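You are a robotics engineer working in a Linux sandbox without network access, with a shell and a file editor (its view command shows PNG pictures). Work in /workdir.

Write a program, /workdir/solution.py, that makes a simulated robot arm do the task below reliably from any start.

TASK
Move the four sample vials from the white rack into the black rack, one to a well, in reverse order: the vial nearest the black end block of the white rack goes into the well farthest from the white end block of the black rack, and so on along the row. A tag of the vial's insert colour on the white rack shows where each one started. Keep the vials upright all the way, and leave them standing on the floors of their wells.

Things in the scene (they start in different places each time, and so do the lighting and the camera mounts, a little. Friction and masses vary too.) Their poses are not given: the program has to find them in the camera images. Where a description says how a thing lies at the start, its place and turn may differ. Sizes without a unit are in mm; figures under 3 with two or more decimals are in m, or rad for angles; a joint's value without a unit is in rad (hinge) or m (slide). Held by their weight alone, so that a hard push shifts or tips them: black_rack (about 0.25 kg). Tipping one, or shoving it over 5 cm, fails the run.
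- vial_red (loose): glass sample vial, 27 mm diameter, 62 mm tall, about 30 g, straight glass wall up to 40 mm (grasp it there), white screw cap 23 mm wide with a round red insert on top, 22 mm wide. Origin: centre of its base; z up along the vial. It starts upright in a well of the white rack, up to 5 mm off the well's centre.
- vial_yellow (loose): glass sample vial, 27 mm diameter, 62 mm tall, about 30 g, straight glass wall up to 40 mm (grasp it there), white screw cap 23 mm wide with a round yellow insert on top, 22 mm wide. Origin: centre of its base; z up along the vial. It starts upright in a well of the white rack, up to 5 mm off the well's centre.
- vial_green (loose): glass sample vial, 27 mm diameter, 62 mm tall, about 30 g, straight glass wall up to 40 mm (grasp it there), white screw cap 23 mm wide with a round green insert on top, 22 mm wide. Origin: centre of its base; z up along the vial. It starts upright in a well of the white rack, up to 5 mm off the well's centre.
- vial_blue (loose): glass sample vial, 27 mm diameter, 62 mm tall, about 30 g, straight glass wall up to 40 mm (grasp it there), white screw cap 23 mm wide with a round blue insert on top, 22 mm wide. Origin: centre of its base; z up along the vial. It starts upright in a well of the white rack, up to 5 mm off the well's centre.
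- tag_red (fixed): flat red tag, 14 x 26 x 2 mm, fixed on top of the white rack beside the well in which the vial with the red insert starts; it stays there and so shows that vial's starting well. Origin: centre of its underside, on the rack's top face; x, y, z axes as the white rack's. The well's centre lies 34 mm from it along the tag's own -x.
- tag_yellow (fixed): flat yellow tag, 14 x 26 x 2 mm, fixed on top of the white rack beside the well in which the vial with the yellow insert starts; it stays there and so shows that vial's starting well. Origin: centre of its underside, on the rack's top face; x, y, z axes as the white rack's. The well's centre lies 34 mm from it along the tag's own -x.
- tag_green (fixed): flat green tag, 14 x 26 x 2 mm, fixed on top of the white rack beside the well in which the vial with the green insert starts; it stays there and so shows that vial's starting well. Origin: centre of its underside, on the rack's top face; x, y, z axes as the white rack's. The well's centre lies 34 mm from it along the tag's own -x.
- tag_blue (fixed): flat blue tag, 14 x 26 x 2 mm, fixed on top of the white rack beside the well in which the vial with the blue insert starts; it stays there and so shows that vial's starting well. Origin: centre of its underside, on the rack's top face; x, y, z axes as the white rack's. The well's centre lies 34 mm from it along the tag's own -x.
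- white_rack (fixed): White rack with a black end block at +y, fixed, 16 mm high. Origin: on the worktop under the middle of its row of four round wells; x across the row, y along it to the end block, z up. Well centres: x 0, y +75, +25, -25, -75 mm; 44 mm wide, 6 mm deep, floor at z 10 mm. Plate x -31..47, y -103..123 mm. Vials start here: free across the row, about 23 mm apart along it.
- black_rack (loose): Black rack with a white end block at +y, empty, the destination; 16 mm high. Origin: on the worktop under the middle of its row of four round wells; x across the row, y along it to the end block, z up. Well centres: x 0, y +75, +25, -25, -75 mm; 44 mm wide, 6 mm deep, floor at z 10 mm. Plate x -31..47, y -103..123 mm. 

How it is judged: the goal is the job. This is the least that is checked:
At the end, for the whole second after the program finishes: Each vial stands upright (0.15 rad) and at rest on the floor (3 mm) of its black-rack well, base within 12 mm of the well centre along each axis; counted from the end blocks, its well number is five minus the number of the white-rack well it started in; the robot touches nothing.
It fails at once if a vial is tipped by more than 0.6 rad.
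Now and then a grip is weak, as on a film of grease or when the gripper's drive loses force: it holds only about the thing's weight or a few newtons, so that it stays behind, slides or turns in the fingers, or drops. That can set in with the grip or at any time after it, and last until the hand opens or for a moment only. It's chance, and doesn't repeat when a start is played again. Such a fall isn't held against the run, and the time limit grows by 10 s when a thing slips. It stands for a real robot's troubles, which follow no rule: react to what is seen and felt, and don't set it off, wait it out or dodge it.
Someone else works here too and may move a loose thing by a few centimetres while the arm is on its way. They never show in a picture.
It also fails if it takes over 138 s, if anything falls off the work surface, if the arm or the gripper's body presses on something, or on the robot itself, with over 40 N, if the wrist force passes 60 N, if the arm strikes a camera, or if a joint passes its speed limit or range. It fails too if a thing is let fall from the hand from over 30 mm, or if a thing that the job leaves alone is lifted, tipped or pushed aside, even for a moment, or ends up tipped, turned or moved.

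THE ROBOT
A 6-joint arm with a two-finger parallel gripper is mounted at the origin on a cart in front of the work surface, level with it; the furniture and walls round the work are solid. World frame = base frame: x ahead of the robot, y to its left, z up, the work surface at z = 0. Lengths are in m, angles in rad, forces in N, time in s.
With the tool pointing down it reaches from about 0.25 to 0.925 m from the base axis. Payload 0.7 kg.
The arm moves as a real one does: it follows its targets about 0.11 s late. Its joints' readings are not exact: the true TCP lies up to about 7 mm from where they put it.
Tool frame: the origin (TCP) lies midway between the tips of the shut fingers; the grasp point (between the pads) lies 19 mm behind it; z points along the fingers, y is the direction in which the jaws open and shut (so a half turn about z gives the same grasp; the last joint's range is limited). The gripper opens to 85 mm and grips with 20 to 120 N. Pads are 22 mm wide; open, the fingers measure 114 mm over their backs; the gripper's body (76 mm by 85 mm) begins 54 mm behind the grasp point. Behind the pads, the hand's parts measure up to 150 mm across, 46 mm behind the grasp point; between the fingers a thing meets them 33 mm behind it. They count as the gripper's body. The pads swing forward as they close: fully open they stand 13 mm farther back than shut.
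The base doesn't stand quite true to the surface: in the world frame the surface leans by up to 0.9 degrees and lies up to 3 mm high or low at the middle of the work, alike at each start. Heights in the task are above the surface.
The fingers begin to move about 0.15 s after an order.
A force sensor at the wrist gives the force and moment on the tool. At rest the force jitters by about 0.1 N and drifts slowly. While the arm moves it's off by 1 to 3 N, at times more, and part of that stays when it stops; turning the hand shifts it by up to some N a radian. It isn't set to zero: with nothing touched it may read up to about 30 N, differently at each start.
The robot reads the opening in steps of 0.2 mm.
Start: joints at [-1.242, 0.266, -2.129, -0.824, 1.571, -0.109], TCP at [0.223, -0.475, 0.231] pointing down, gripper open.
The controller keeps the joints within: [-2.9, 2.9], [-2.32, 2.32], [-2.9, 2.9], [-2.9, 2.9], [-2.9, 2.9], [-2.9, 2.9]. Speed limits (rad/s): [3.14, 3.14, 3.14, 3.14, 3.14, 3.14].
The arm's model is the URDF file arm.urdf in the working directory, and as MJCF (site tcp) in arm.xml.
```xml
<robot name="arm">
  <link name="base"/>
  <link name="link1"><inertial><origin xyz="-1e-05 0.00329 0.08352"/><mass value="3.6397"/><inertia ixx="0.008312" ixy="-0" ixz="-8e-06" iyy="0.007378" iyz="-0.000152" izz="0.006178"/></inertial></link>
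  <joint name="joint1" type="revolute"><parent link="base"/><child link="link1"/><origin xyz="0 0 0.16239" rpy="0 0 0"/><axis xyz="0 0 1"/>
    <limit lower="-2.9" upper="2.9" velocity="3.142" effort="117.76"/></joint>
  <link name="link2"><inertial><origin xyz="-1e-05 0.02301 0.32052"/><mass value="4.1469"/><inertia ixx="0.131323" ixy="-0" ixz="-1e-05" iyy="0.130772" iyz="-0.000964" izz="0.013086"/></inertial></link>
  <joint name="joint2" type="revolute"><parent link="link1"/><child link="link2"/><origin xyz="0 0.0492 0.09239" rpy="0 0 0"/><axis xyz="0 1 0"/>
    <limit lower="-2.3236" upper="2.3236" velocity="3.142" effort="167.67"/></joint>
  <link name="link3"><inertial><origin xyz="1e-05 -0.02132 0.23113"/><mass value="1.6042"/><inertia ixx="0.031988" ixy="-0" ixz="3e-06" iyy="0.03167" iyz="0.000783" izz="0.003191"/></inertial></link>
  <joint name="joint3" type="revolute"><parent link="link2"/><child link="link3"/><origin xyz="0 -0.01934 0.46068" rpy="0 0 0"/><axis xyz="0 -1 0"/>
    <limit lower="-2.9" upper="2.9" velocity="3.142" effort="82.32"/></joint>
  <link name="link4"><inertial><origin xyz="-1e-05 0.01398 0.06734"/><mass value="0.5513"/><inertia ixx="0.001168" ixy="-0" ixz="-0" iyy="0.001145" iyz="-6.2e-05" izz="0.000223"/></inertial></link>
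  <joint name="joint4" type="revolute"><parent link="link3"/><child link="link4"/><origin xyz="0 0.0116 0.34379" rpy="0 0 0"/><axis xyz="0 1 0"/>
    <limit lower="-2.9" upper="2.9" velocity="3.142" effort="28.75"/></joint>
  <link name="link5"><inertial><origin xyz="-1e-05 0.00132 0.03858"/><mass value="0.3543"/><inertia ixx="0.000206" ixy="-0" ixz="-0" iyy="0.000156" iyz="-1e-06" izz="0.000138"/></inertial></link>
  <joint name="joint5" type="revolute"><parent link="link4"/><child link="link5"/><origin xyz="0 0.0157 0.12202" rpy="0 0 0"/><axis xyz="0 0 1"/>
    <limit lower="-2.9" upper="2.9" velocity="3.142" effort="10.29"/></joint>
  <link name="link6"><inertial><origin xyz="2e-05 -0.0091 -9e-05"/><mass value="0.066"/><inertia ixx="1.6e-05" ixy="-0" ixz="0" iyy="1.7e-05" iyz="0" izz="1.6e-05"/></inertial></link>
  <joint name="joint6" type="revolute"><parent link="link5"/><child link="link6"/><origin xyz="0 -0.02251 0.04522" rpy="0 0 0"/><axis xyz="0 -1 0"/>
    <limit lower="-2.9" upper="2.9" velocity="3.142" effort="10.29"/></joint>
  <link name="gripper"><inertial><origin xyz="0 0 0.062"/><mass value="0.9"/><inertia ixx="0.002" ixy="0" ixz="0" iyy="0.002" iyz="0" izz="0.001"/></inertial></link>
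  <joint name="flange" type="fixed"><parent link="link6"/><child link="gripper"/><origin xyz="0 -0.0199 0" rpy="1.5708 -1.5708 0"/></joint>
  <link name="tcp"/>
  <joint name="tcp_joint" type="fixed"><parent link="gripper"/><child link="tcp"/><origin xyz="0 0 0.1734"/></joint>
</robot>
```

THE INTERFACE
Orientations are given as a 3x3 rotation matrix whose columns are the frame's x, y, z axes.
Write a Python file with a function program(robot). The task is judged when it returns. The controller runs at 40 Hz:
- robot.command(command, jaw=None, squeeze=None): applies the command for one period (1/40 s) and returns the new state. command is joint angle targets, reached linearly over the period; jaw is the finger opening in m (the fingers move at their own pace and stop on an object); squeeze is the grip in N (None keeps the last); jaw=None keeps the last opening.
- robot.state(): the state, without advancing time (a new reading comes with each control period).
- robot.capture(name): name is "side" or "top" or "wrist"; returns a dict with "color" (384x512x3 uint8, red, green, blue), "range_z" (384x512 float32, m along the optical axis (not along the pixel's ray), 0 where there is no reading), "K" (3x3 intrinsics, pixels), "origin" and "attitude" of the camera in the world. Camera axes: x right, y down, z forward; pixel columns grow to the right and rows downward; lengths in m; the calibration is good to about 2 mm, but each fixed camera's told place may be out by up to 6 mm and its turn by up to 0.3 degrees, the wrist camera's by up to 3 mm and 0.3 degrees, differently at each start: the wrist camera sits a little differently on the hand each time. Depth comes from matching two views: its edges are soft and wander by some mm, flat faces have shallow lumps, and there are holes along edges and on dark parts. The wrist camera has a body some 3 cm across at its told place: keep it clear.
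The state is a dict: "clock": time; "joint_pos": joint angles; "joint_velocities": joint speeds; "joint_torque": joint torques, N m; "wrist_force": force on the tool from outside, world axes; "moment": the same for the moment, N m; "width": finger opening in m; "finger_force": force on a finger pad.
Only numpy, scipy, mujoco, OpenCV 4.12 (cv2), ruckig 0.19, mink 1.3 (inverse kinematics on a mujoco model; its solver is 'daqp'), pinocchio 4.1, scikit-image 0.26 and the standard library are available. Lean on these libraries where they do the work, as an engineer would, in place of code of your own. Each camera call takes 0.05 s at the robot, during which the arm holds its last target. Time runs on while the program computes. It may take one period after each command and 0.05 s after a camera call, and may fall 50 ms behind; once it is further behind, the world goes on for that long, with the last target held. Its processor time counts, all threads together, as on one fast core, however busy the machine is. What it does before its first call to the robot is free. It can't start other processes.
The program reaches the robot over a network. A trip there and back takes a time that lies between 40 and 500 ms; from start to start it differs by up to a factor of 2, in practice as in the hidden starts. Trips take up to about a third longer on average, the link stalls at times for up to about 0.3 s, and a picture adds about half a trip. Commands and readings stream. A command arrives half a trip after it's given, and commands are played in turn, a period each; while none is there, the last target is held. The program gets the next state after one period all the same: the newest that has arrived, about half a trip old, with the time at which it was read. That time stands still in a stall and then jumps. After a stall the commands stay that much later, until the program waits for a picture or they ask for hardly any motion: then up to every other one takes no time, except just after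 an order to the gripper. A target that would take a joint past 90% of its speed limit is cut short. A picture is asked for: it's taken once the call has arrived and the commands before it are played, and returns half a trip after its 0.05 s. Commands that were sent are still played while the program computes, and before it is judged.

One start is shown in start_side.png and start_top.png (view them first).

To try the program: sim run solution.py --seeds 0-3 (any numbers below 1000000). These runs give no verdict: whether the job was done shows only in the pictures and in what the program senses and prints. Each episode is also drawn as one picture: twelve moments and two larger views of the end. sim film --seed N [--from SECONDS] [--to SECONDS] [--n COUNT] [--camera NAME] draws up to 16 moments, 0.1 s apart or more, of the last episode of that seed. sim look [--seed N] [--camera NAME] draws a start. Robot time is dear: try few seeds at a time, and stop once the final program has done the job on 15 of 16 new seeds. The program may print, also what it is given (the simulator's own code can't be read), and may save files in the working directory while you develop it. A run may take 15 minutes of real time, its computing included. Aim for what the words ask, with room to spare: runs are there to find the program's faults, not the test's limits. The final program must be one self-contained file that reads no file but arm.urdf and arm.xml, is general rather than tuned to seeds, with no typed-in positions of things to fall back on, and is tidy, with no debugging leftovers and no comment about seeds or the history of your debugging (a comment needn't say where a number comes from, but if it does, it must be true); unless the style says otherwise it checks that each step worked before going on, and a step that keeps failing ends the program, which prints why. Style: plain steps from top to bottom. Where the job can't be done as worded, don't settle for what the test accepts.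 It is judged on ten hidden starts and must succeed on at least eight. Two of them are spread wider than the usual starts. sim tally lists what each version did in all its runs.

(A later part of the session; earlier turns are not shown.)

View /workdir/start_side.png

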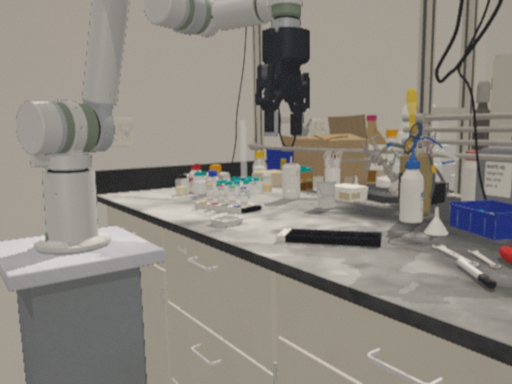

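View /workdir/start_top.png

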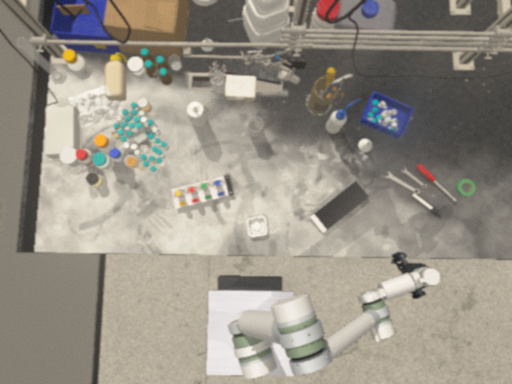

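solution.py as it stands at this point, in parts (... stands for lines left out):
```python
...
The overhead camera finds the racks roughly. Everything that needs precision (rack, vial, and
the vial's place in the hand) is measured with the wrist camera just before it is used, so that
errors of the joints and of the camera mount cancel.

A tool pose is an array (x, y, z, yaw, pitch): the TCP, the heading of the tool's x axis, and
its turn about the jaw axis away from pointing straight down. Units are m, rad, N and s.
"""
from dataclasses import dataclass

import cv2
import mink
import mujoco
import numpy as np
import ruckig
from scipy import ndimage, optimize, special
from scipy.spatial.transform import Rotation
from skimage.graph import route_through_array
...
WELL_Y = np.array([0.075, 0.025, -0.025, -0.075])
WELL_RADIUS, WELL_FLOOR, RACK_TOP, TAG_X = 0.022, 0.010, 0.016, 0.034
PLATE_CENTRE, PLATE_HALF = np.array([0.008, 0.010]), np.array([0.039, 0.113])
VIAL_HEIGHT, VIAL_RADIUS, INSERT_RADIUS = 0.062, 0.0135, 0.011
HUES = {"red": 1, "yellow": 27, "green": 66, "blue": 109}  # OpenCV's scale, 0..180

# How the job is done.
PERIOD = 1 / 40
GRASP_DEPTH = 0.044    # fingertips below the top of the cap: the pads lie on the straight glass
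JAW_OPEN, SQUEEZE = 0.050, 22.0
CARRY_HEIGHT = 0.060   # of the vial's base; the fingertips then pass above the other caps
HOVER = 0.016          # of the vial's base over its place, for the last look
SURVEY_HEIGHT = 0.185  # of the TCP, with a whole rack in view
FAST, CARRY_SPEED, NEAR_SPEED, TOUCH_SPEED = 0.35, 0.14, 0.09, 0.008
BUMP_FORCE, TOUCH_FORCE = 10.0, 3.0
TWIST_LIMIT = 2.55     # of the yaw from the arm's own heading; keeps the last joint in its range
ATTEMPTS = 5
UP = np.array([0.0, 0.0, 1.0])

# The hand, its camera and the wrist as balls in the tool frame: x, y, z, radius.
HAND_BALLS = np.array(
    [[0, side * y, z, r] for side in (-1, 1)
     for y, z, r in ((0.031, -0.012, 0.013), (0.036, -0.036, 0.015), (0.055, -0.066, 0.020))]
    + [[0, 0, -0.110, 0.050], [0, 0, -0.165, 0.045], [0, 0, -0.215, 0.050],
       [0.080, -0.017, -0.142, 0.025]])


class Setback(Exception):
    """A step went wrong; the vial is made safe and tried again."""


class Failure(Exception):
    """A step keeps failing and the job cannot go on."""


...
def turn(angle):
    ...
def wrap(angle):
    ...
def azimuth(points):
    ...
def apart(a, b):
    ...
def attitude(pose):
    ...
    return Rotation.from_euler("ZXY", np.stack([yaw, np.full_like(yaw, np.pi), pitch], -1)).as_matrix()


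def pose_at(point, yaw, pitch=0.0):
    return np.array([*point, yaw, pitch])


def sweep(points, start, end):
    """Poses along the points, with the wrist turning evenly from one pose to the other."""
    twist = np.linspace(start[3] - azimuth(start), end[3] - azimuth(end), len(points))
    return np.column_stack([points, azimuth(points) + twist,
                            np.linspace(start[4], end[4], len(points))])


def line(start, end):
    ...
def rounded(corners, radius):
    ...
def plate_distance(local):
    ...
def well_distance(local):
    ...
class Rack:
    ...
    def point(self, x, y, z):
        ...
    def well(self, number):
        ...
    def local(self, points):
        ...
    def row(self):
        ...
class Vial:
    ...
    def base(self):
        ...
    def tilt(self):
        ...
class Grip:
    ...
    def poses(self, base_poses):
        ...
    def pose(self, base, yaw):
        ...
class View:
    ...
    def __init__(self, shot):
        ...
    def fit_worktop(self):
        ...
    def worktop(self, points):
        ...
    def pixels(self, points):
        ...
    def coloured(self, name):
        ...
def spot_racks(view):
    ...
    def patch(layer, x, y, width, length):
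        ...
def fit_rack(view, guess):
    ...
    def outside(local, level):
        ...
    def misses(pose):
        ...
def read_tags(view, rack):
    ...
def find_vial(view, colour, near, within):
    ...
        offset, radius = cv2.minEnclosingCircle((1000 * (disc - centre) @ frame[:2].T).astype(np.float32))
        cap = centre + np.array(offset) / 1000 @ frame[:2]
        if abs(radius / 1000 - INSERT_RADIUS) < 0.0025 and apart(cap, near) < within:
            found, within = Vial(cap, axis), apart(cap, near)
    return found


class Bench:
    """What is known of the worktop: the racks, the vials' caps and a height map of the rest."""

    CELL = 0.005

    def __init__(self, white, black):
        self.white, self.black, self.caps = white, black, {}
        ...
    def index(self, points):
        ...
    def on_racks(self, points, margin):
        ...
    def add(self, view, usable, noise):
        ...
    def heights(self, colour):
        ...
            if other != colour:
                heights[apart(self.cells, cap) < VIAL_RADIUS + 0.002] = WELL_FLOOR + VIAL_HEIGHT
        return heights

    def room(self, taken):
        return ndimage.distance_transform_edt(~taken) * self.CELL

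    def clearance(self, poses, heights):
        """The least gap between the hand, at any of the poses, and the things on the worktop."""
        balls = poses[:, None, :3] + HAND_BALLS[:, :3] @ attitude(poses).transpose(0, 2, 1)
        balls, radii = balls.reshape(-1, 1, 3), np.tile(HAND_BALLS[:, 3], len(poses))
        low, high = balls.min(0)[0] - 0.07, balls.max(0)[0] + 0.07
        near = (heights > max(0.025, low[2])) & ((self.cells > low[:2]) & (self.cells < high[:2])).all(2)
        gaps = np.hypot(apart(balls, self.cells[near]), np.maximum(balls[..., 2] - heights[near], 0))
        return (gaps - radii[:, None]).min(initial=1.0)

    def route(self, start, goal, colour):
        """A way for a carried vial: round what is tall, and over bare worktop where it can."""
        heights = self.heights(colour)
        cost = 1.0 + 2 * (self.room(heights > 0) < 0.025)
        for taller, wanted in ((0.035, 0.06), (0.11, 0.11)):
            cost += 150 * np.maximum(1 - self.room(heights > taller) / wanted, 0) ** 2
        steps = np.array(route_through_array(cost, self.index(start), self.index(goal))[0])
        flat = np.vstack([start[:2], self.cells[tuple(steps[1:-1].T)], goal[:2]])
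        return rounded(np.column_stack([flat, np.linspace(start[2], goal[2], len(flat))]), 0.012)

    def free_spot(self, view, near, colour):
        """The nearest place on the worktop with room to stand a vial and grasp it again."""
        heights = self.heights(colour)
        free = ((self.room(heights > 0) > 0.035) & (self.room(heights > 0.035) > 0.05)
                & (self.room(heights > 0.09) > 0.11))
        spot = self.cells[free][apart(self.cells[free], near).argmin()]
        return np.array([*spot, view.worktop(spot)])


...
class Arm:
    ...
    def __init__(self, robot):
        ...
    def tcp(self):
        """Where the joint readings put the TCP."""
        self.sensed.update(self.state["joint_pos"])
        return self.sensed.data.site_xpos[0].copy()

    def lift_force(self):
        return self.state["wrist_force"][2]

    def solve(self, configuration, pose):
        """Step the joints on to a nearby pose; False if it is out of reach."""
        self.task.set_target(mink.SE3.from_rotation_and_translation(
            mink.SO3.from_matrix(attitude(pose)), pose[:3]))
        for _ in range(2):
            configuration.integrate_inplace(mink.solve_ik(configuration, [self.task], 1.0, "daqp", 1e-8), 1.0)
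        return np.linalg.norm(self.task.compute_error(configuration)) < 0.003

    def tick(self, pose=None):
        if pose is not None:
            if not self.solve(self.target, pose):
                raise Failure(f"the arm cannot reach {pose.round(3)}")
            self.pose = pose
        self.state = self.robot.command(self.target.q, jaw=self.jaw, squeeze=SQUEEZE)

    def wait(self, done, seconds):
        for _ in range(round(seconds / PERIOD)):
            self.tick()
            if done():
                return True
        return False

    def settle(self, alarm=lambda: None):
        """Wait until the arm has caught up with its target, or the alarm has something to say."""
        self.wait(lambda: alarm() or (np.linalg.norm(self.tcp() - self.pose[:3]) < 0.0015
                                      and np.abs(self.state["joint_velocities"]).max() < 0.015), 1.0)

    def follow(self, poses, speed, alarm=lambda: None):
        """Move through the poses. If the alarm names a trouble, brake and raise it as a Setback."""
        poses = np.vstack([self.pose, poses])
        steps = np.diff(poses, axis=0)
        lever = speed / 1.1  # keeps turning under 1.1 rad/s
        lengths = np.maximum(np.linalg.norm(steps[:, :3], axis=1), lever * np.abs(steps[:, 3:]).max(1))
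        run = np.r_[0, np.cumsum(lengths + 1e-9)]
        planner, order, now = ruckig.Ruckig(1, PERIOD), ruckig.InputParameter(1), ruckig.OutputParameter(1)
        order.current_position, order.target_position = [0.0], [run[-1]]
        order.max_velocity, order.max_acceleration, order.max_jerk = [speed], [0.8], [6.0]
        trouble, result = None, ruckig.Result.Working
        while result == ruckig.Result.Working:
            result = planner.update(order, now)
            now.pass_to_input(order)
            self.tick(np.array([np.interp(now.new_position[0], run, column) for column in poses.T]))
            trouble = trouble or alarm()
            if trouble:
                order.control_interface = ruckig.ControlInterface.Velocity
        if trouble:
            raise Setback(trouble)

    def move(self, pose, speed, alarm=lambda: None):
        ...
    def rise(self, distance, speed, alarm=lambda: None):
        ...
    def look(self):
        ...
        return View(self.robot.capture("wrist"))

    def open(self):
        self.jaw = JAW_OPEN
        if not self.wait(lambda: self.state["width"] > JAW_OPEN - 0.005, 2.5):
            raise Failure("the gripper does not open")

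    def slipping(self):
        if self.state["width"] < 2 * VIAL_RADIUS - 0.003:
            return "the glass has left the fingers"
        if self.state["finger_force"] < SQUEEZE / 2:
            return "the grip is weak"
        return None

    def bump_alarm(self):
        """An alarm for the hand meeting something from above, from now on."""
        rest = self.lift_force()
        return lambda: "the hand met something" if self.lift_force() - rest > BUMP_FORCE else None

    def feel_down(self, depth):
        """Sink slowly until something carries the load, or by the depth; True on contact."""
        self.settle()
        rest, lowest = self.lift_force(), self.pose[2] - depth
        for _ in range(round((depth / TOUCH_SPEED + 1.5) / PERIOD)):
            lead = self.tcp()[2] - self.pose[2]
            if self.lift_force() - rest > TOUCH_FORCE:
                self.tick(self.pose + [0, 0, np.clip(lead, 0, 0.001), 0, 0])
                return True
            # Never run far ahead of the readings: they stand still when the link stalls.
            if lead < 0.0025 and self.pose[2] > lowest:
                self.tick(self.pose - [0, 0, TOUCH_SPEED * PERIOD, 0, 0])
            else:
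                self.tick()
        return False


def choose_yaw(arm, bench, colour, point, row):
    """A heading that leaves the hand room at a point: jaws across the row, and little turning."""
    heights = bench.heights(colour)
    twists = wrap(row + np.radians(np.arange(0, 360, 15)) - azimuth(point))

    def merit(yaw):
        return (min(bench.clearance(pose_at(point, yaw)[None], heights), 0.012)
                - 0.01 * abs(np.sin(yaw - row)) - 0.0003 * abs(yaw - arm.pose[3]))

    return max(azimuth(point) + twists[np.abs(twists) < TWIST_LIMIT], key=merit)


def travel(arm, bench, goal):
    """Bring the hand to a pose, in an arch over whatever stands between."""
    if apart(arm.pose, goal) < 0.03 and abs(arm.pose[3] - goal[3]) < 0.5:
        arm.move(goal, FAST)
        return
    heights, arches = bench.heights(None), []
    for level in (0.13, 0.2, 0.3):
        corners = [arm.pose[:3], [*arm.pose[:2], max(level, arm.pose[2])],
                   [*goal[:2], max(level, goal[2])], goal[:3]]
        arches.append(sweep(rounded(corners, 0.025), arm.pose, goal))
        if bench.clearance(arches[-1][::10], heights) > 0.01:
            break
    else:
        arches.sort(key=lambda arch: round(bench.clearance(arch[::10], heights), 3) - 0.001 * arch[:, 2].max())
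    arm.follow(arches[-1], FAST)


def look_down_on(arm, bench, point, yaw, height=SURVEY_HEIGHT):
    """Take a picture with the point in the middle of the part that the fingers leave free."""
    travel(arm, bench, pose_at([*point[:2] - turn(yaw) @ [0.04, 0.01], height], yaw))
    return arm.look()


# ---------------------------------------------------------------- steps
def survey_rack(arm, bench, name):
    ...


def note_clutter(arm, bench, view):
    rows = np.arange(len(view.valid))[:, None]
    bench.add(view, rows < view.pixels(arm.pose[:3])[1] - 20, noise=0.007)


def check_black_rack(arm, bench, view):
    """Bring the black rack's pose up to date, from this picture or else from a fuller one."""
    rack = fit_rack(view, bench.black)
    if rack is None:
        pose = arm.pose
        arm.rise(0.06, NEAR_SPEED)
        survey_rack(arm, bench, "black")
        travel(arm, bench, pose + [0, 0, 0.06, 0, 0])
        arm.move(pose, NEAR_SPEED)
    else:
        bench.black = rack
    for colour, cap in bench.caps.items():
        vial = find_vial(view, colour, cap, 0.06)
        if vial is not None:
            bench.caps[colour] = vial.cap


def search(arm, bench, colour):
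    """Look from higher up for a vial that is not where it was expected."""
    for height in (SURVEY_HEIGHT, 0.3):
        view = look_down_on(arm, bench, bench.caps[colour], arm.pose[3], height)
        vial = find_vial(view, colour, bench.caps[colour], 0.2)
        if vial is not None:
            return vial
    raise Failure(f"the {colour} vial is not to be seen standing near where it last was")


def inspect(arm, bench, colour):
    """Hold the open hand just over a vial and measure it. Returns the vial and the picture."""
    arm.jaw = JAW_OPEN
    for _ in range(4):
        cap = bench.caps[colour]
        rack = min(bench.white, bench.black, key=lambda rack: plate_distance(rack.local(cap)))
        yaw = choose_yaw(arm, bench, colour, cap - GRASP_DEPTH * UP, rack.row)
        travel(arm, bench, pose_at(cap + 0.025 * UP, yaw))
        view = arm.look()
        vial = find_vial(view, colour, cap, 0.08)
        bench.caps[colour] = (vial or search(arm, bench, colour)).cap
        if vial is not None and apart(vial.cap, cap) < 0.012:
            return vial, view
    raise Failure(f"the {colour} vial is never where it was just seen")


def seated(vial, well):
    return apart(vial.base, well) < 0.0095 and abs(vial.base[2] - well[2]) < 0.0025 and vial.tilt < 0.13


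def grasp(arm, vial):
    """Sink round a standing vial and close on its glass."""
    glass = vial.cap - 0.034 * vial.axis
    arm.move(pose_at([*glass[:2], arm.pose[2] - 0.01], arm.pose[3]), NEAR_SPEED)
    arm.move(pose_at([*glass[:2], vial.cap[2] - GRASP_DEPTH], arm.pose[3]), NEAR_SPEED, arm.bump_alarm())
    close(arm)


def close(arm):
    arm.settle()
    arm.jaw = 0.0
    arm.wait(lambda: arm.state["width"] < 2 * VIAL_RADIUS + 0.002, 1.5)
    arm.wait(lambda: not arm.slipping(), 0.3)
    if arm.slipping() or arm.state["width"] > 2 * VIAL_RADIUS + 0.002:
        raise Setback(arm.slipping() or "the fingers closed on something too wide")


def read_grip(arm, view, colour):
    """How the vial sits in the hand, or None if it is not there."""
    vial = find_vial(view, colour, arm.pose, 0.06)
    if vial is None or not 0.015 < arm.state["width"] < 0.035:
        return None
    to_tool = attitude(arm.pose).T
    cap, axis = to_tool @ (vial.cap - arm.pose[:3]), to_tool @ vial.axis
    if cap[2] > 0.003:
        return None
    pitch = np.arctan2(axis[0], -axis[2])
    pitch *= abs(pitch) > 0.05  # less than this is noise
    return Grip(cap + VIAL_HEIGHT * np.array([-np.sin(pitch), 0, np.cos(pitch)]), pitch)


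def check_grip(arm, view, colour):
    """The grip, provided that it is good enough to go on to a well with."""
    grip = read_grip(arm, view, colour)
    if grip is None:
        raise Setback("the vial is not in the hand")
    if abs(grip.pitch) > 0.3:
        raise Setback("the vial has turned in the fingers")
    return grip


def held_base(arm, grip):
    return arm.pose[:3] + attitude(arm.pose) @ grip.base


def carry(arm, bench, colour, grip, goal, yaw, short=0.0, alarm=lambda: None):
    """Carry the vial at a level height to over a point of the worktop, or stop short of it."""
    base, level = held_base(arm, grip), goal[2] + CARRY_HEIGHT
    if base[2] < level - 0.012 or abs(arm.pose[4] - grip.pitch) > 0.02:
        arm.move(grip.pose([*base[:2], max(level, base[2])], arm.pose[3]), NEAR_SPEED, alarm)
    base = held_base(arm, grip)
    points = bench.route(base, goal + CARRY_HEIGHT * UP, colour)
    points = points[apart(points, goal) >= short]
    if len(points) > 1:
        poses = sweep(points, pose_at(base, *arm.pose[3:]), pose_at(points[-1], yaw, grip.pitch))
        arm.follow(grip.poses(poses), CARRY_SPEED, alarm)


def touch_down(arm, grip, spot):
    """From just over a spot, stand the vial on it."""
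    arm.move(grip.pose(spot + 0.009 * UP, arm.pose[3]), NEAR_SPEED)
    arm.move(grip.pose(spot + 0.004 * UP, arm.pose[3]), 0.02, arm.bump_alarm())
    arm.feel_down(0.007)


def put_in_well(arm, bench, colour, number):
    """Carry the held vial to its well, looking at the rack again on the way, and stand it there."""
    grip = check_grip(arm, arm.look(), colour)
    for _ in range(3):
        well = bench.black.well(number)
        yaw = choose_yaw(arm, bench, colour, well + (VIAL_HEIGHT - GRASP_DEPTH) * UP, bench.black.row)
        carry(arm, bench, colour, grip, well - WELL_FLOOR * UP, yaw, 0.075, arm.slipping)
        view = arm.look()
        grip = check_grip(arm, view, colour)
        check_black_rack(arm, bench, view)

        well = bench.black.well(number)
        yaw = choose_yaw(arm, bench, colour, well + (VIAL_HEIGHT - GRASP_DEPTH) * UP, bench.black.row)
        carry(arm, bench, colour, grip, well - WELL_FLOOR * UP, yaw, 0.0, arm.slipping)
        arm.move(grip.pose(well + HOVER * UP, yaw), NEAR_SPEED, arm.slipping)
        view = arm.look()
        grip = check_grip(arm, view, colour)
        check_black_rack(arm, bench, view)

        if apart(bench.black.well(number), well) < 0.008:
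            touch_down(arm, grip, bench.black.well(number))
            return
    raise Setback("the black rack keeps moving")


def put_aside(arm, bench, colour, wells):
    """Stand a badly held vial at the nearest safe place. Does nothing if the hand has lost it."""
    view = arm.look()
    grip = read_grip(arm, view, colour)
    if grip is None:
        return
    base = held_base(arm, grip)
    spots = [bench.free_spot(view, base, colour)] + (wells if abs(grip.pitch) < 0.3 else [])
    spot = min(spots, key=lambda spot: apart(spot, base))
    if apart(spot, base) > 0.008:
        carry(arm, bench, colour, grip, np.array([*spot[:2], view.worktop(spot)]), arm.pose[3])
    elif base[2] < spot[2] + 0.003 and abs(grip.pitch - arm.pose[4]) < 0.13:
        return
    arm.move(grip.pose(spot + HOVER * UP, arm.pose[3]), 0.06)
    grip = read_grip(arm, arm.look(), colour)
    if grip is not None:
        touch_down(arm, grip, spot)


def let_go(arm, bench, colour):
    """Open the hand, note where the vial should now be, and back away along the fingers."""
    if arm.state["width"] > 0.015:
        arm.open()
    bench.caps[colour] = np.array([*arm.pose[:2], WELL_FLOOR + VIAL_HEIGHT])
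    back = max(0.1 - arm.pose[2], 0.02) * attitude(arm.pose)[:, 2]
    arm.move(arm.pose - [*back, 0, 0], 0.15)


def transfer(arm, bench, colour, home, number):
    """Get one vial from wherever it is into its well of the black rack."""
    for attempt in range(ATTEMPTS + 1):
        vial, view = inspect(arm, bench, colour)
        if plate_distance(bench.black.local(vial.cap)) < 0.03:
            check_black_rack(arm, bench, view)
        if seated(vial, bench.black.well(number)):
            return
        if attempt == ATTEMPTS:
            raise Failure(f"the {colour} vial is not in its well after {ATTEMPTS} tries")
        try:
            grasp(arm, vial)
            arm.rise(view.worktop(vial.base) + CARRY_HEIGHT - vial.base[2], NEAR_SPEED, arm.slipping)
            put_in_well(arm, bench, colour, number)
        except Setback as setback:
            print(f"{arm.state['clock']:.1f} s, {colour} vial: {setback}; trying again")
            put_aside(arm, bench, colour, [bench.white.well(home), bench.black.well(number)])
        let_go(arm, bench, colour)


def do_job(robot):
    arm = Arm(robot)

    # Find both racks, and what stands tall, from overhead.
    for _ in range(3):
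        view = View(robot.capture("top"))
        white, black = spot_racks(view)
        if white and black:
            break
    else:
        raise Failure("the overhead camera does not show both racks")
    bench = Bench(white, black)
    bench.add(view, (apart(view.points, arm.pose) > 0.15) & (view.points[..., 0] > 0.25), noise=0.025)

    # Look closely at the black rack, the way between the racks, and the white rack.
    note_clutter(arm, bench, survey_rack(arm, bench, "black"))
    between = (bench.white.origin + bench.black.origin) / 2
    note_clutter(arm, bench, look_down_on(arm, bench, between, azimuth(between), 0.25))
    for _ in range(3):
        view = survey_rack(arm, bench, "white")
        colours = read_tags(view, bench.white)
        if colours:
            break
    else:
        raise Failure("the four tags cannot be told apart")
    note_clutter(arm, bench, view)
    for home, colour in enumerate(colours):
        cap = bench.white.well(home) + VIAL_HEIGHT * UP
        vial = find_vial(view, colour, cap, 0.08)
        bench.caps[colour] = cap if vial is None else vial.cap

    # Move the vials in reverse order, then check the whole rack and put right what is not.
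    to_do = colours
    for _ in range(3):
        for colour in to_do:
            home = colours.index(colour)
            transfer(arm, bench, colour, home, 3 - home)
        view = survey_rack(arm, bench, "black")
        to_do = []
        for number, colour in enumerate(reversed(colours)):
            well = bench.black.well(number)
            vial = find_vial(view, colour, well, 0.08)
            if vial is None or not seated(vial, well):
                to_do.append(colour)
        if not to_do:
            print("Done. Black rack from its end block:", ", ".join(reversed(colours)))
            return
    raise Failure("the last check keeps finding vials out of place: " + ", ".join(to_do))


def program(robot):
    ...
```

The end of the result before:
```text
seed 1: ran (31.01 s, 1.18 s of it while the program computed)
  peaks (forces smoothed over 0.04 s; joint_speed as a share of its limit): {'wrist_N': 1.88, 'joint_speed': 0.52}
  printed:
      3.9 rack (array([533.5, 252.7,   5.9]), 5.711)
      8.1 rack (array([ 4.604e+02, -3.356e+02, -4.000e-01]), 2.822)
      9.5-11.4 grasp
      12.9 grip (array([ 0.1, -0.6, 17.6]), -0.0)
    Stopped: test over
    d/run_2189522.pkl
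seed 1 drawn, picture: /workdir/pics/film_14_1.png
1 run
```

```bash
cd /workdir; python - <<'E'
import pickle
from solution import *
log,shots=pickle.load(open('d/run_2189522.pkl','rb')); ims=[];hs=[]
for c in shots[-4:]:
    v=View(c)
    hm=cv2.applyColorMap(np.clip((v.height+.01)/.05*255,0,255).astype(np.uint8),cv2.COLORMAP_TURBO); hm[~v.valid]=0
    ims.append(cv2.resize(c['color'][20:250,150:380,::-1],(384,384)));hs.append(cv2.resize(hm[20:250,150:380],(384,384)))
cv2.imwrite('/tmp/m.png',np.vstack([np.hstack(ims),np.hstack(hs)]))
E
```

View /tmp/m.png

View /workdir/pics/film_14_1.png

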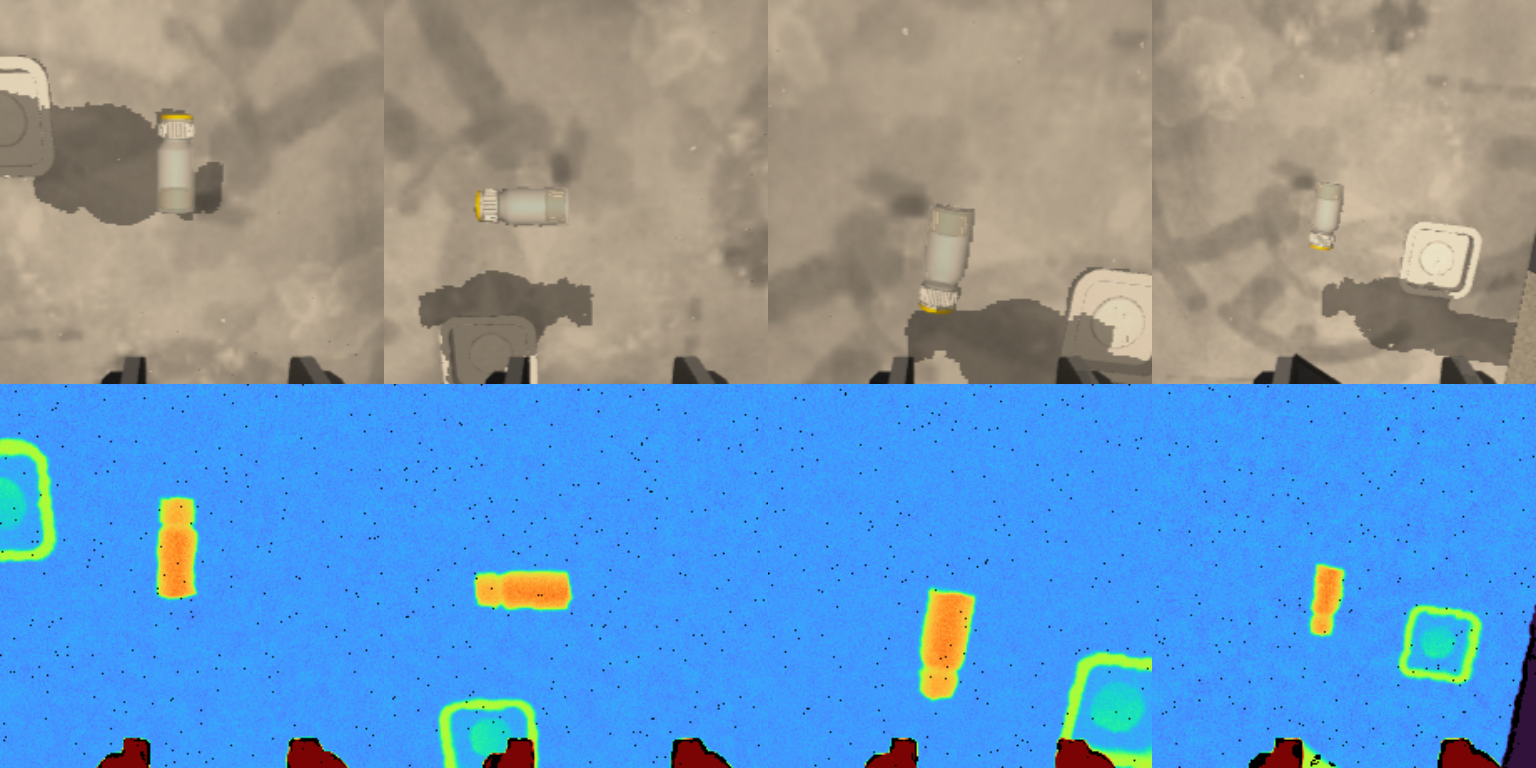

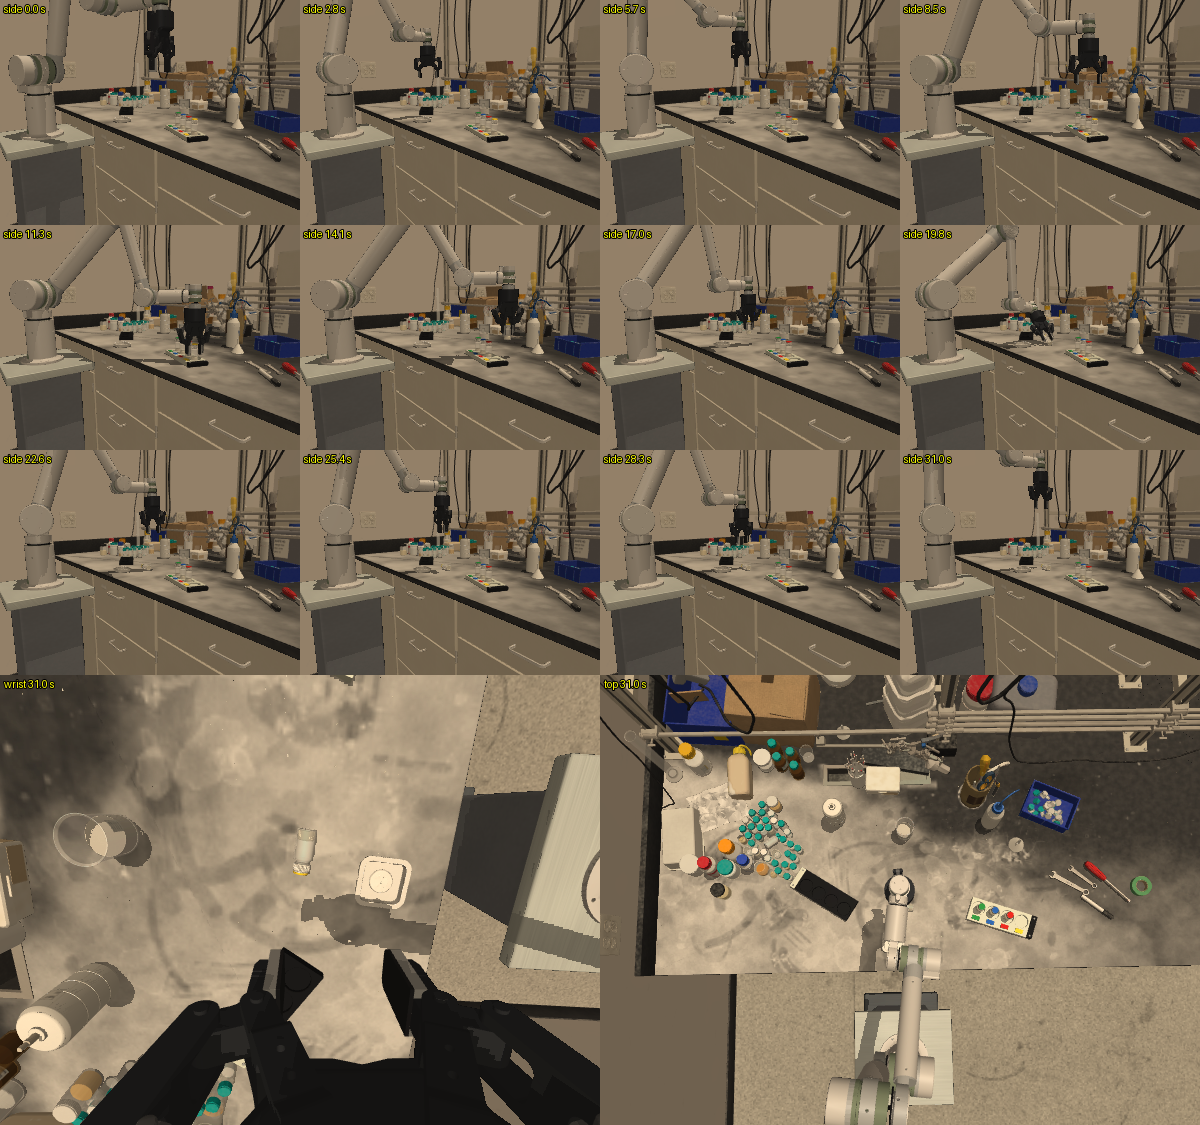

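```bash
cd /workdir; python - <<'E'
s=open('solution.py').read()
def rep(a,b):
    global s
    assert s.count(a)==1,(s.count(a),a)
    s=s.replace(a,b)
def cut(start,end,new):
    global s
    i=s.index(start); j=s.index(end,i); s=s[:i]+new+s[j:]
rep('from dataclasses import dataclass','from contextlib import suppress\nfrom dataclasses import dataclass')
rep("HOVER = 0.016          # of the vial's base over its place, for the last look\n",
    "HOVER = 0.026          # of the vial's base over its place, for the last look\nLEANING = 0.3          # a vial tilted by more is first stood up on the bare worktop\n")
rep("TWIST_LIMIT = 2.55     # of the yaw from the arm's own heading; keeps the last joint in its range\n","")
rep('''       [0.080, -0.017, -0.142, 0.025]])
''','''       [0.080, -0.017, -0.142, 0.025]])
# From arm.urdf: TCP to wrist, wrist to joint 4, and the wrist's offset beside the base axis.
HAND_LENGTH, WRIST_LENGTH, SIDE_OFFSET = 0.216, 0.167, 0.057
LAST_JOINT_RANGE = 2.7  # leaves a margin
''')
rep('''def sweep(points''','''def unwound(yaw, point):
    """The same heading, as the last joint reaches it at a point."""
    return azimuth(point) + wrap(yaw - azimuth(point))


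def sweep(points''')
cut('    def clearance(self','    def route(self','''    def clearance(self, poses, heights):
        """The least gap between hand or wrist, at any of the poses, and the things around.

        It is -1 if a pose would take the last joint out of its range.
        """
        axes = attitude(poses).transpose(0, 2, 1)
        wrist = poses[:, :3] - HAND_LENGTH * axes[:, 2]
        heading = azimuth(wrist) - np.arcsin(SIDE_OFFSET / np.hypot(*wrist.T[:2]))
        link = np.cross(axes[:, 2], np.column_stack([-np.sin(heading), np.cos(heading), 0 * heading]))
        link /= np.linalg.norm(link, axis=1, keepdims=True)
        if (link * axes[:, 0]).sum(1).min() < np.cos(LAST_JOINT_RANGE):
            return -1.0
        balls = np.concatenate([poses[:, None, :3] + HAND_BALLS[:, :3] @ axes,
                                wrist[:, None] - link[:, None] * [[WRIST_LENGTH / 2], [WRIST_LENGTH]]], 1)
        balls, radii = balls.reshape(-1, 1, 3), np.tile([*HAND_BALLS[:, 3], 0.04, 0.05], len(poses))
        low, high = balls.min(0)[0] - 0.07, balls.max(0)[0] + 0.07
        near = (heights > max(0.025, low[2])) & ((self.cells > low[:2]) & (self.cells < high[:2])).all(2)
        gaps = np.hypot(apart(balls, self.cells[near]), np.maximum(balls[..., 2] - heights[near], 0))
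        return (np.minimum(gaps.min(1, initial=1.0), balls[:, 0, 2]) - radii).min()

''')
cut('    def free_spot(self','\n\n# ----','''    def gate(self, number, coming_from, colour):
        """A place on the worktop beside a well of the black rack, with the rack in view from it."""
        room = self.room(self.heights(colour) > 0.035)
        return max((self.black.point(side, WELL_Y[number], 0) for side in (-0.065, 0.075)),
                   key=lambda gate: 20 * min(room[self.index(gate)], 0.05) - apart(gate, coming_from))

    def free_spots(self, view, near, colour):
        """Places on the worktop with room to stand a vial and grasp it again, nearest first."""
        heights = self.heights(colour)
        spots = self.cells[(self.room(heights > 0) > 0.03) & (self.room(heights > 0.035) > 0.05)
                           & (self.room(heights > 0.09) > 0.11)]
        spots = spots[apart(spots, near).argsort()]
        return np.column_stack([spots, view.worktop(spots)])

    def ground(self, view, point):
        """Height of the worktop, rack or well floor under a point."""
        in_well = min(well_distance(rack.local(point)) for rack in (self.white, self.black)) < 0
        return view.worktop(point) + (WELL_FLOOR if in_well else RACK_TOP * self.on_racks(point, 0))
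''')
rep('''class Bench:''','''def find_fallen(view, bench, colour, near):
    """A vial lying on its side near a place, where nothing lay before, or None."""
    mask = view.valid & (view.height > 0.020) & (view.height < 0.06) & (apart(view.points, near) < 0.25)
    for other, cap in bench.caps.items():
        if other != colour:
            mask &= apart(view.points, cap) > VIAL_RADIUS + 0.004
    count, labels = cv2.connectedComponents(cv2.morphologyEx(mask.astype(np.uint8), cv2.MORPH_OPEN,
                                                             np.ones((5, 5))))
    tags = (plate_distance(bench.white.local(view.points)) < 0) & (view.height < 0.020)
    insert = view.points[view.coloured(colour) & view.valid & ~tags]
    found, within = None, 0.25
    for label in range(1, count):
        points = view.points[labels == label]
        if len(points) < 100 or np.median(bench.clutter[bench.index(points)]) > 0.015:
            continue
        mean = points[:, :2].mean(0)
        frame = np.linalg.svd(points[:, :2] - mean, full_matrices=False)[2]
        along, across = frame @ (points[:, :2] - mean).T
        if not (0.045 < np.ptp(along) < 0.07 and 0.014 < np.ptp(across) < 0.034):
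            continue
        ridge = np.abs(across) < 0.004
        slope, top = np.polyfit(along[ridge], points[ridge, 2], 1)
        middle = (along.min() + along.max()) / 2
        centre = np.array([*mean + middle * frame[0], top + slope * middle - VIAL_RADIUS])
        axis = np.array([*frame[0], slope]) / np.hypot(1, slope)

        def like_cap(side):
            """The cap end shows the insert's colour and is the narrower one."""
            end = centre + side * axis * VIAL_HEIGHT / 2
            return ((apart(insert, end) < 0.014).sum()
                    - 5000 * across[side * (along - middle) > 0.012].std())

        axis *= max(-1, 1, key=like_cap)
        if apart(centre, near) < within:
            found, within = Vial(centre + axis * VIAL_HEIGHT / 2, axis), apart(centre, near)
    return found


class Bench:''')
cut('    def solve(self','    def wait(self','''    def tick(self, pose=None):
        """Command one period, at a pose close to the last one or at the same."""
        if pose is not None:
            self.task.set_target(mink.SE3.from_rotation_and_translation(
                mink.SO3.from_matrix(attitude(pose)), pose[:3]))
            for _ in range(2):
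                self.target.integrate_inplace(mink.solve_ik(self.target, [self.task], 1.0, "daqp", 1e-8), 1.0)
            if np.linalg.norm(self.task.compute_error(self.target)) > 0.02:
                raise Failure(f"the arm cannot reach {pose.round(3)}")
            self.pose = pose
        self.state = self.robot.command(self.target.q, jaw=self.jaw, squeeze=SQUEEZE)

''')
cut('    def settle(self','    def follow(self','''    def settle(self):
        """Wait until the arm has caught up with its target."""
        self.wait(lambda: np.linalg.norm(self.tcp() - self.pose[:3]) < 0.0015
                  and np.abs(self.state["joint_velocities"]).max() < 0.015, 1.5)

''')
rep('''    def slipping(self):''','''    def close(self):
        self.settle()
        self.jaw = 0.0
        if not self.wait(lambda: self.state["width"] < 2 * VIAL_RADIUS + 0.002, 2.0):
            raise Setback("the fingers closed on something too wide")
        if not self.wait(lambda: not self.slipping(), 0.3):
            raise Setback(self.slipping())

    def emptied(self):
        return "the vial has left the hand" if self.state["width"] < 0.018 else None

    def slipping(self):''')
cut('    def feel_down(self','def choose_yaw','''    def feel_down(self, depth):
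        """Sink slowly until something carries load, or by the depth; True on contact."""
        self.settle()
        rest, lowest = self.lift_force(), self.pose[2] - depth
        for _ in range(round((depth / TOUCH_SPEED + 1.5) / PERIOD)):
            lead = self.tcp()[2] - self.pose[2]
            if self.lift_force() - rest > TOUCH_FORCE:
                self.tick(self.pose + [0, 0, np.clip(lead, 0, 0.001), 0, 0])
                return True
            if self.pose[2] <= lowest and lead < 0.0003:
                break
            # Never run far ahead of the readings: they stand still when the link stalls.
            sinking = lead < 0.0025 and self.pose[2] > lowest
            self.tick(self.pose - [0, 0, sinking * TOUCH_SPEED * PERIOD, 0, 0])
        return False


''')
cut('def choose_yaw','def travel','''def choose_yaw(arm, bench, colour, point, row):
    """A heading that leaves the hand room at a point: jaws across the row, and little turning."""
    heights = bench.heights(colour)

    def merit(yaw):
        return (min(bench.clearance(pose_at(point, yaw)[None], heights), 0.012)
                - 0.01 * abs(np.sin(yaw - row)) - 0.0003 * abs(yaw - arm.pose[3]))

    return max(unwound(row + np.radians(np.arange(0, 360, 15)), point), key=merit)


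''')
cut('def travel','def look_down_on','''def travel(arm, bench, goal):
    """Bring the hand to a pose, in the lowest arch that clears whatever stands between."""
    if apart(arm.pose, goal) < 0.03 and np.abs(arm.pose[3:] - goal[3:]).max() < 0.3:
        arm.move(goal, FAST)
        return
    heights, best = bench.heights(None), -np.inf
    for level in (0.13, 0.2, 0.3):
        corners = [arm.pose[:3], [*arm.pose[:2], max(level, arm.pose[2])],
                   [*goal[:2], max(level, goal[2])], goal[:3]]
        arch = sweep(rounded(corners, 0.025), arm.pose, goal)
        gap = bench.clearance(arch[::10], heights)
        if gap > best + 0.002:
            best, path = gap, arch
        if gap > 0.01:
            break
    arm.follow(path, FAST)


''')
rep('''    travel(arm, bench, pose_at([*point[:2] - turn(yaw) @ [0.04, 0.01], height], yaw))
''','''    tcp = np.array([*point[:2] - turn(yaw) @ [0.04, 0.01], height])
    travel(arm, bench, pose_at(tcp, azimuth(tcp) + np.clip(yaw - azimuth(tcp), -2.7, 2.45)))
''')
cut('def check_black_rack','def seated','''def check_black_rack(arm, bench, view):
    """Bring the black rack's pose up to date, from this picture or else from a fuller one."""
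    before, rack = bench.black, fit_rack(view, bench.black)
    if rack is None:
        pose = arm.pose
        arm.rise(0.08, NEAR_SPEED)
        view = survey_rack(arm, bench, "black")
        travel(arm, bench, pose + [0, 0, 0.08, 0, 0])
        if apart(bench.black.origin, before.origin) < 0.008:
            arm.move(pose, NEAR_SPEED)
    else:
        bench.black = rack
    for colour, cap in bench.caps.items():
        if plate_distance(before.local(cap)) < 0:
            bench.caps[colour] = bench.black.point(*before.local(cap), cap[2] - before.origin[2])


def search(arm, bench, colour):
    """Look from higher up for a vial that is not where it was expected, until it is seen at rest."""
    last, height = None, SURVEY_HEIGHT
    for _ in range(6):
        near = bench.caps[colour]
        view = look_down_on(arm, bench, near, arm.pose[3] if last or height < 0.3 else azimuth(near), height)
        vial = find_vial(view, colour, near, 0.2) or find_fallen(view, bench, colour, near)
        if vial and (vial.tilt < LEANING or (last and apart(vial.cap, last.cap) < 0.004)):
            return vial, view
        if vial:
            bench.caps[colour] = vial.cap
        last, height = vial, SURVEY_HEIGHT if vial else min(height + 0.08, 0.35)
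    raise Failure(f"the {colour} vial is not to be seen at rest near where it last was")


def inspect(arm, bench, colour):
    """Measure a vial, holding the open hand just over it if it stands. Returns it and the picture."""
    arm.jaw = JAW_OPEN
    for _ in range(4):
        cap = bench.caps[colour]
        rack = min(bench.white, bench.black, key=lambda rack: plate_distance(rack.local(cap)))
        yaw = choose_yaw(arm, bench, colour, cap - GRASP_DEPTH * UP, rack.row)
        travel(arm, bench, pose_at(cap + 0.025 * UP, yaw))
        view = arm.look()
        vial = find_vial(view, colour, cap, 0.08)
        underneath = vial is not None and apart(vial.cap, cap) < 0.012
        if vial is None:
            vial, view = search(arm, bench, colour)
        bench.caps[colour] = vial.cap
        if underneath or vial.tilt > LEANING:
            return vial, view
    raise Failure(f"the {colour} vial is never where it was just seen")


''')
cut('def grasp(arm','def read_grip','''def grasp(arm, vial):
    """Sink round a standing vial and close on its glass."""
    glass = vial.cap - 0.034 * vial.axis
    arm.move(pose_at([*glass[:2], arm.pose[2] - 0.01], arm.pose[3]), NEAR_SPEED)
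    arm.move(pose_at([*glass[:2], vial.cap[2] - GRASP_DEPTH], arm.pose[3]), NEAR_SPEED, arm.bump_alarm())
    arm.close()


def grasp_fallen(arm, bench, colour, vial):
    """Take a lying or leaning vial with the hand slanted towards its cap, and lift it clear."""
    tcp = vial.cap - GRASP_DEPTH * vial.axis - 0.0015 * UP
    heights = bench.heights(colour)
    options = [pose_at(tcp, unwound(azimuth(vial.axis) + askew, tcp), -min(vial.tilt, slant))
               for askew in (0, -0.15, 0.15, -0.3, 0.3, -0.45, 0.45) for slant in (0.78, 0.52)]
    pose = max(options, key=lambda pose: min(bench.clearance(pose[None] + [0, 0, 0.015, 0, 0], heights), 0.012))
    if bench.clearance(pose[None] + [0, 0, 0.015, 0, 0], heights) < 0.003:
        raise Failure(f"the {colour} vial has fallen over where the hand has no room to take it")
    travel(arm, bench, pose + [0, 0, 0.1, 0, 0])
    arm.move(pose + [0, 0, 0.02, 0, 0], NEAR_SPEED)
    arm.feel_down(0.02)
    arm.close()
    arm.rise(0.06, NEAR_SPEED, arm.emptied)


''')
rep('''    vial = find_vial(view, colour, arm.pose, 0.06)
    if vial is None or not 0.015 < arm.state["width"] < 0.035:''','''    vial = find_vial(view, colour, arm.pose, 0.07)
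    if vial is None or arm.emptied() or arm.state["width"] > 0.035:''')
rep('abs(grip.pitch) > 0.3:\n        raise','abs(grip.pitch) > LEANING:\n        raise')
cut('def carry(arm','def touch_down','''def carry(arm, bench, colour, grip, goal, yaw, alarm):
    """Carry the vial, upright and at an even height, to over a point of the worktop."""
    base, level = held_base(arm, grip), goal[2] + CARRY_HEIGHT
    if base[2] < level - 0.012 or abs(arm.pose[4] - grip.pitch) > 0.02:
        arm.move(grip.pose([*base[:2], max(level, base[2])], arm.pose[3]), NEAR_SPEED, alarm)
    base = held_base(arm, grip)
    points = bench.route(base, goal + CARRY_HEIGHT * UP, colour)
    poses = sweep(points, pose_at(base, *arm.pose[3:]), pose_at(points[-1], yaw, grip.pitch))
    arm.follow(grip.poses(poses), CARRY_SPEED, alarm)


''')
cut('def put_in_well','def let_go','''def put_in_well(arm, bench, colour, number):
    """Carry the held vial to its well, looking at the rack again on the way, and stand it there."""
    def yaw_at_well():
        tcp = bench.black.well(number) + (VIAL_HEIGHT - GRASP_DEPTH) * UP
        return choose_yaw(arm, bench, colour, tcp, bench.black.row)

    grip = check_grip(arm, arm.look(), colour)
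    for _ in range(3):
        gate = bench.gate(number, arm.pose, colour)
        yaw = azimuth(gate) + np.clip(yaw_at_well() - azimuth(gate), -2.85, 2.65)
        carry(arm, bench, colour, grip, gate, yaw, arm.slipping)
        view = arm.look()
        grip = check_grip(arm, view, colour)
        check_black_rack(arm, bench, view)

        well, yaw = bench.black.well(number), yaw_at_well()
        carry(arm, bench, colour, grip, well - WELL_FLOOR * UP, yaw, arm.slipping)
        arm.move(grip.pose(well + HOVER * UP, yaw), NEAR_SPEED, arm.slipping)
        view = arm.look()
        grip = check_grip(arm, view, colour)
        check_black_rack(arm, bench, view)

        if apart(bench.black.well(number), well) < 0.008:
            touch_down(arm, grip, bench.black.well(number))
            return
    raise Setback("the black rack keeps moving")


def turn_upright(arm, bench, colour, grip, spots):
    """Swing a vial held aslant upright, over one of the spots with room for the hand. Returns it."""
    heights, best = bench.heights(colour), -np.inf
    raised = np.array([*arm.pose[:2], max(arm.pose[2], 0.11), *arm.pose[3:]])
    for spot in spots:
        twists = sorted((-2.1, -1.6, -1.2, 1.2, 1.6, 2.1), key=lambda t: abs(azimuth(spot) + t - raised[3]))
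        for twist in twists:
            over, down = (grip.pose(spot + z * UP, azimuth(spot) + twist) for z in (0.09, 0.01))
            gap = bench.clearance(np.vstack([line(raised, over)[4::4], down]), heights)
            if gap > best:
                best, choice = gap, (spot, over)
            if best > 0.01:
                break
        if best > 0.01:
            break
    if best < 0:
        raise Failure(f"there is no room to stand the {colour} vial up")
    arm.move(raised, NEAR_SPEED, arm.emptied)
    arm.move(choice[1], CARRY_SPEED, arm.emptied)
    return choice[0]


def put_aside(arm, bench, colour, wells):
    """Stand a badly held vial at the nearest safe place, unless it stands already or is gone."""
    view = arm.look()
    grip = read_grip(arm, view, colour)
    if grip is None:
        if not arm.slipping():  # held, but its insert does not show
            arm.feel_down(arm.pose[2] - bench.ground(view, arm.pose) - 0.01)
        return
    base = held_base(arm, grip)
    if base[2] < bench.ground(view, base) + 0.003 and abs(grip.pitch - arm.pose[4]) < LEANING:
        return
    spots = bench.free_spots(view, base, colour)
    if abs(grip.pitch) > LEANING:
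        spot = turn_upright(arm, bench, colour, grip, spots[:1500:100])
    else:
        spot = min(spots[0], *wells, key=lambda spot: apart(spot, base))
        if apart(spot, base) > 0.008:
            carry(arm, bench, colour, grip, np.array([*spot[:2], view.worktop(spot)]), arm.pose[3], arm.emptied)
    arm.move(grip.pose(spot + HOVER * UP, arm.pose[3]), NEAR_SPEED, arm.emptied)
    grip = read_grip(arm, arm.look(), colour) or grip
    if not arm.emptied():
        touch_down(arm, grip, spot)


''')
rep('''    if arm.state["width"] > 0.015:
        arm.open()''','''    if not arm.emptied():
        arm.open()''')
cut('        try:\n            grasp(arm, vial)','def do_job','''        wells = [bench.white.well(home), bench.black.well(number)]
        try:
            if vial.tilt > LEANING:
                print(f"{arm.state['clock']:.1f} s, {colour} vial: it has fallen over; standing it up")
                grasp_fallen(arm, bench, colour, vial)
                put_aside(arm, bench, colour, wells)
            else:
                grasp(arm, vial)
                arm.rise(view.worktop(vial.base) + CARRY_HEIGHT - vial.base[2], NEAR_SPEED, arm.slipping)
                put_in_well(arm, bench, colour, number)
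        except Setback as setback:
            print(f"{arm.state['clock']:.1f} s, {colour} vial: {setback}; trying again")
            with suppress(Setback):  # the next look shows what became of it
                put_aside(arm, bench, colour, wells)
        let_go(arm, bench, colour)


''')
open('solution.py','w').write(s)
E
cat > t2.py <<'E'
import pickle
from solution import *
np.set_printoptions(precision=4,suppress=True)
log,shots=pickle.load(open('d/run_2189522.pkl','rb'))
v=View(shots[0]); b=Bench(*spot_racks(v)); b.add(v,v.points[...,0]>.33,.025)
for c in shots[-4:]:
    v=View(c); print(find_fallen(v,b,'yellow',np.array([.5,0,0])), find_fallen(v,b,'red',np.array([.5,0,0])).axis, find_vial(v,'yellow',np.array([.5,0,0]),.2))
# check the geometric wrist model against IK
class R:
    def state(s): return {'joint_pos':np.array([-1.242, 0.266, -2.129, -0.824, 1.571, -0.109])}
    def command(s,q,**k): return {'joint_pos':q}
for tw,p in ((0,.5),(1.6,1.05),(-1.6,1.05),(2.5,-.78),(-2.7,-.52),(0,-.78),(2.1,.78),(-2.1,1.05)):
    a=Arm(R()); pose=pose_at([.5,.1,.015],.2+tw,p); a.move(pose,.3)
    print(tw,p,a.target.q,a.target.data.body('link4').xpos,round(b.clearance(pose[None]+[0,0,.015,0,0],b.heights(None)*0),4))
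E
python t2.py
```

```text
Vial(cap=array([0.4978, 0.0164, 0.0131]), axis=array([ 0.0898,  0.9948, -0.0489])) [ 0.0898  0.9948 -0.0489] None
Vial(cap=array([0.4981, 0.0172, 0.0136]), axis=array([ 0.0823,  0.9959, -0.0382])) [ 0.0823  0.9959 -0.0382] None
Vial(cap=array([0.4982, 0.0185, 0.0132]), axis=array([ 0.0866,  0.9954, -0.0399])) [ 0.0866  0.9954 -0.0399] None
Vial(cap=array([0.4982, 0.0186, 0.0144]), axis=array([ 0.1038,  0.994 , -0.033 ])) [ 0.1038  0.994  -0.033 ] None
0 0.5 [ 0.0556  1.2012 -2.4721 -2.5981  1.6398 -0.1269] [0.2526 0.0556 0.1249] 0.0275
1.6 1.05 [-0.2549  0.8364 -2.0884 -0.6724  2.4461 -2.3838] [ 0.4129 -0.0647  0.2278] 0.023
-1.6 1.05 [ 0.4415  0.9151 -2.1446 -1.0527  0.5811  2.0795] [0.3378 0.2055 0.193 ] 0.023
2.5 -0.78 [ 0.2826  1.3499 -2.3755 -2.7923  1.0861 -2.5803] [0.2381 0.1123 0.0689] 0.0255
-2.7 -0.52 [-0.0517  1.1648 -2.476  -2.4849  1.8939  2.5169] [0.2604 0.028  0.1349] 0.0274
0 -0.78 [ 0.1115  0.8306 -1.6903 -0.1721  1.5086 -0.063 ] [0.5321 0.1013 0.2858] 0.0255
2.1 0.78 [-0.1171  0.7808 -1.9417 -0.5141  2.0557 -2.58  ] [ 0.4658 -0.0131  0.268 ] 0.0255
-2.1 1.05 [ 0.3677  0.87   -1.7904 -0.2482  0.843   2.6052] [0.4622 0.2224 0.2471] 0.023
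```

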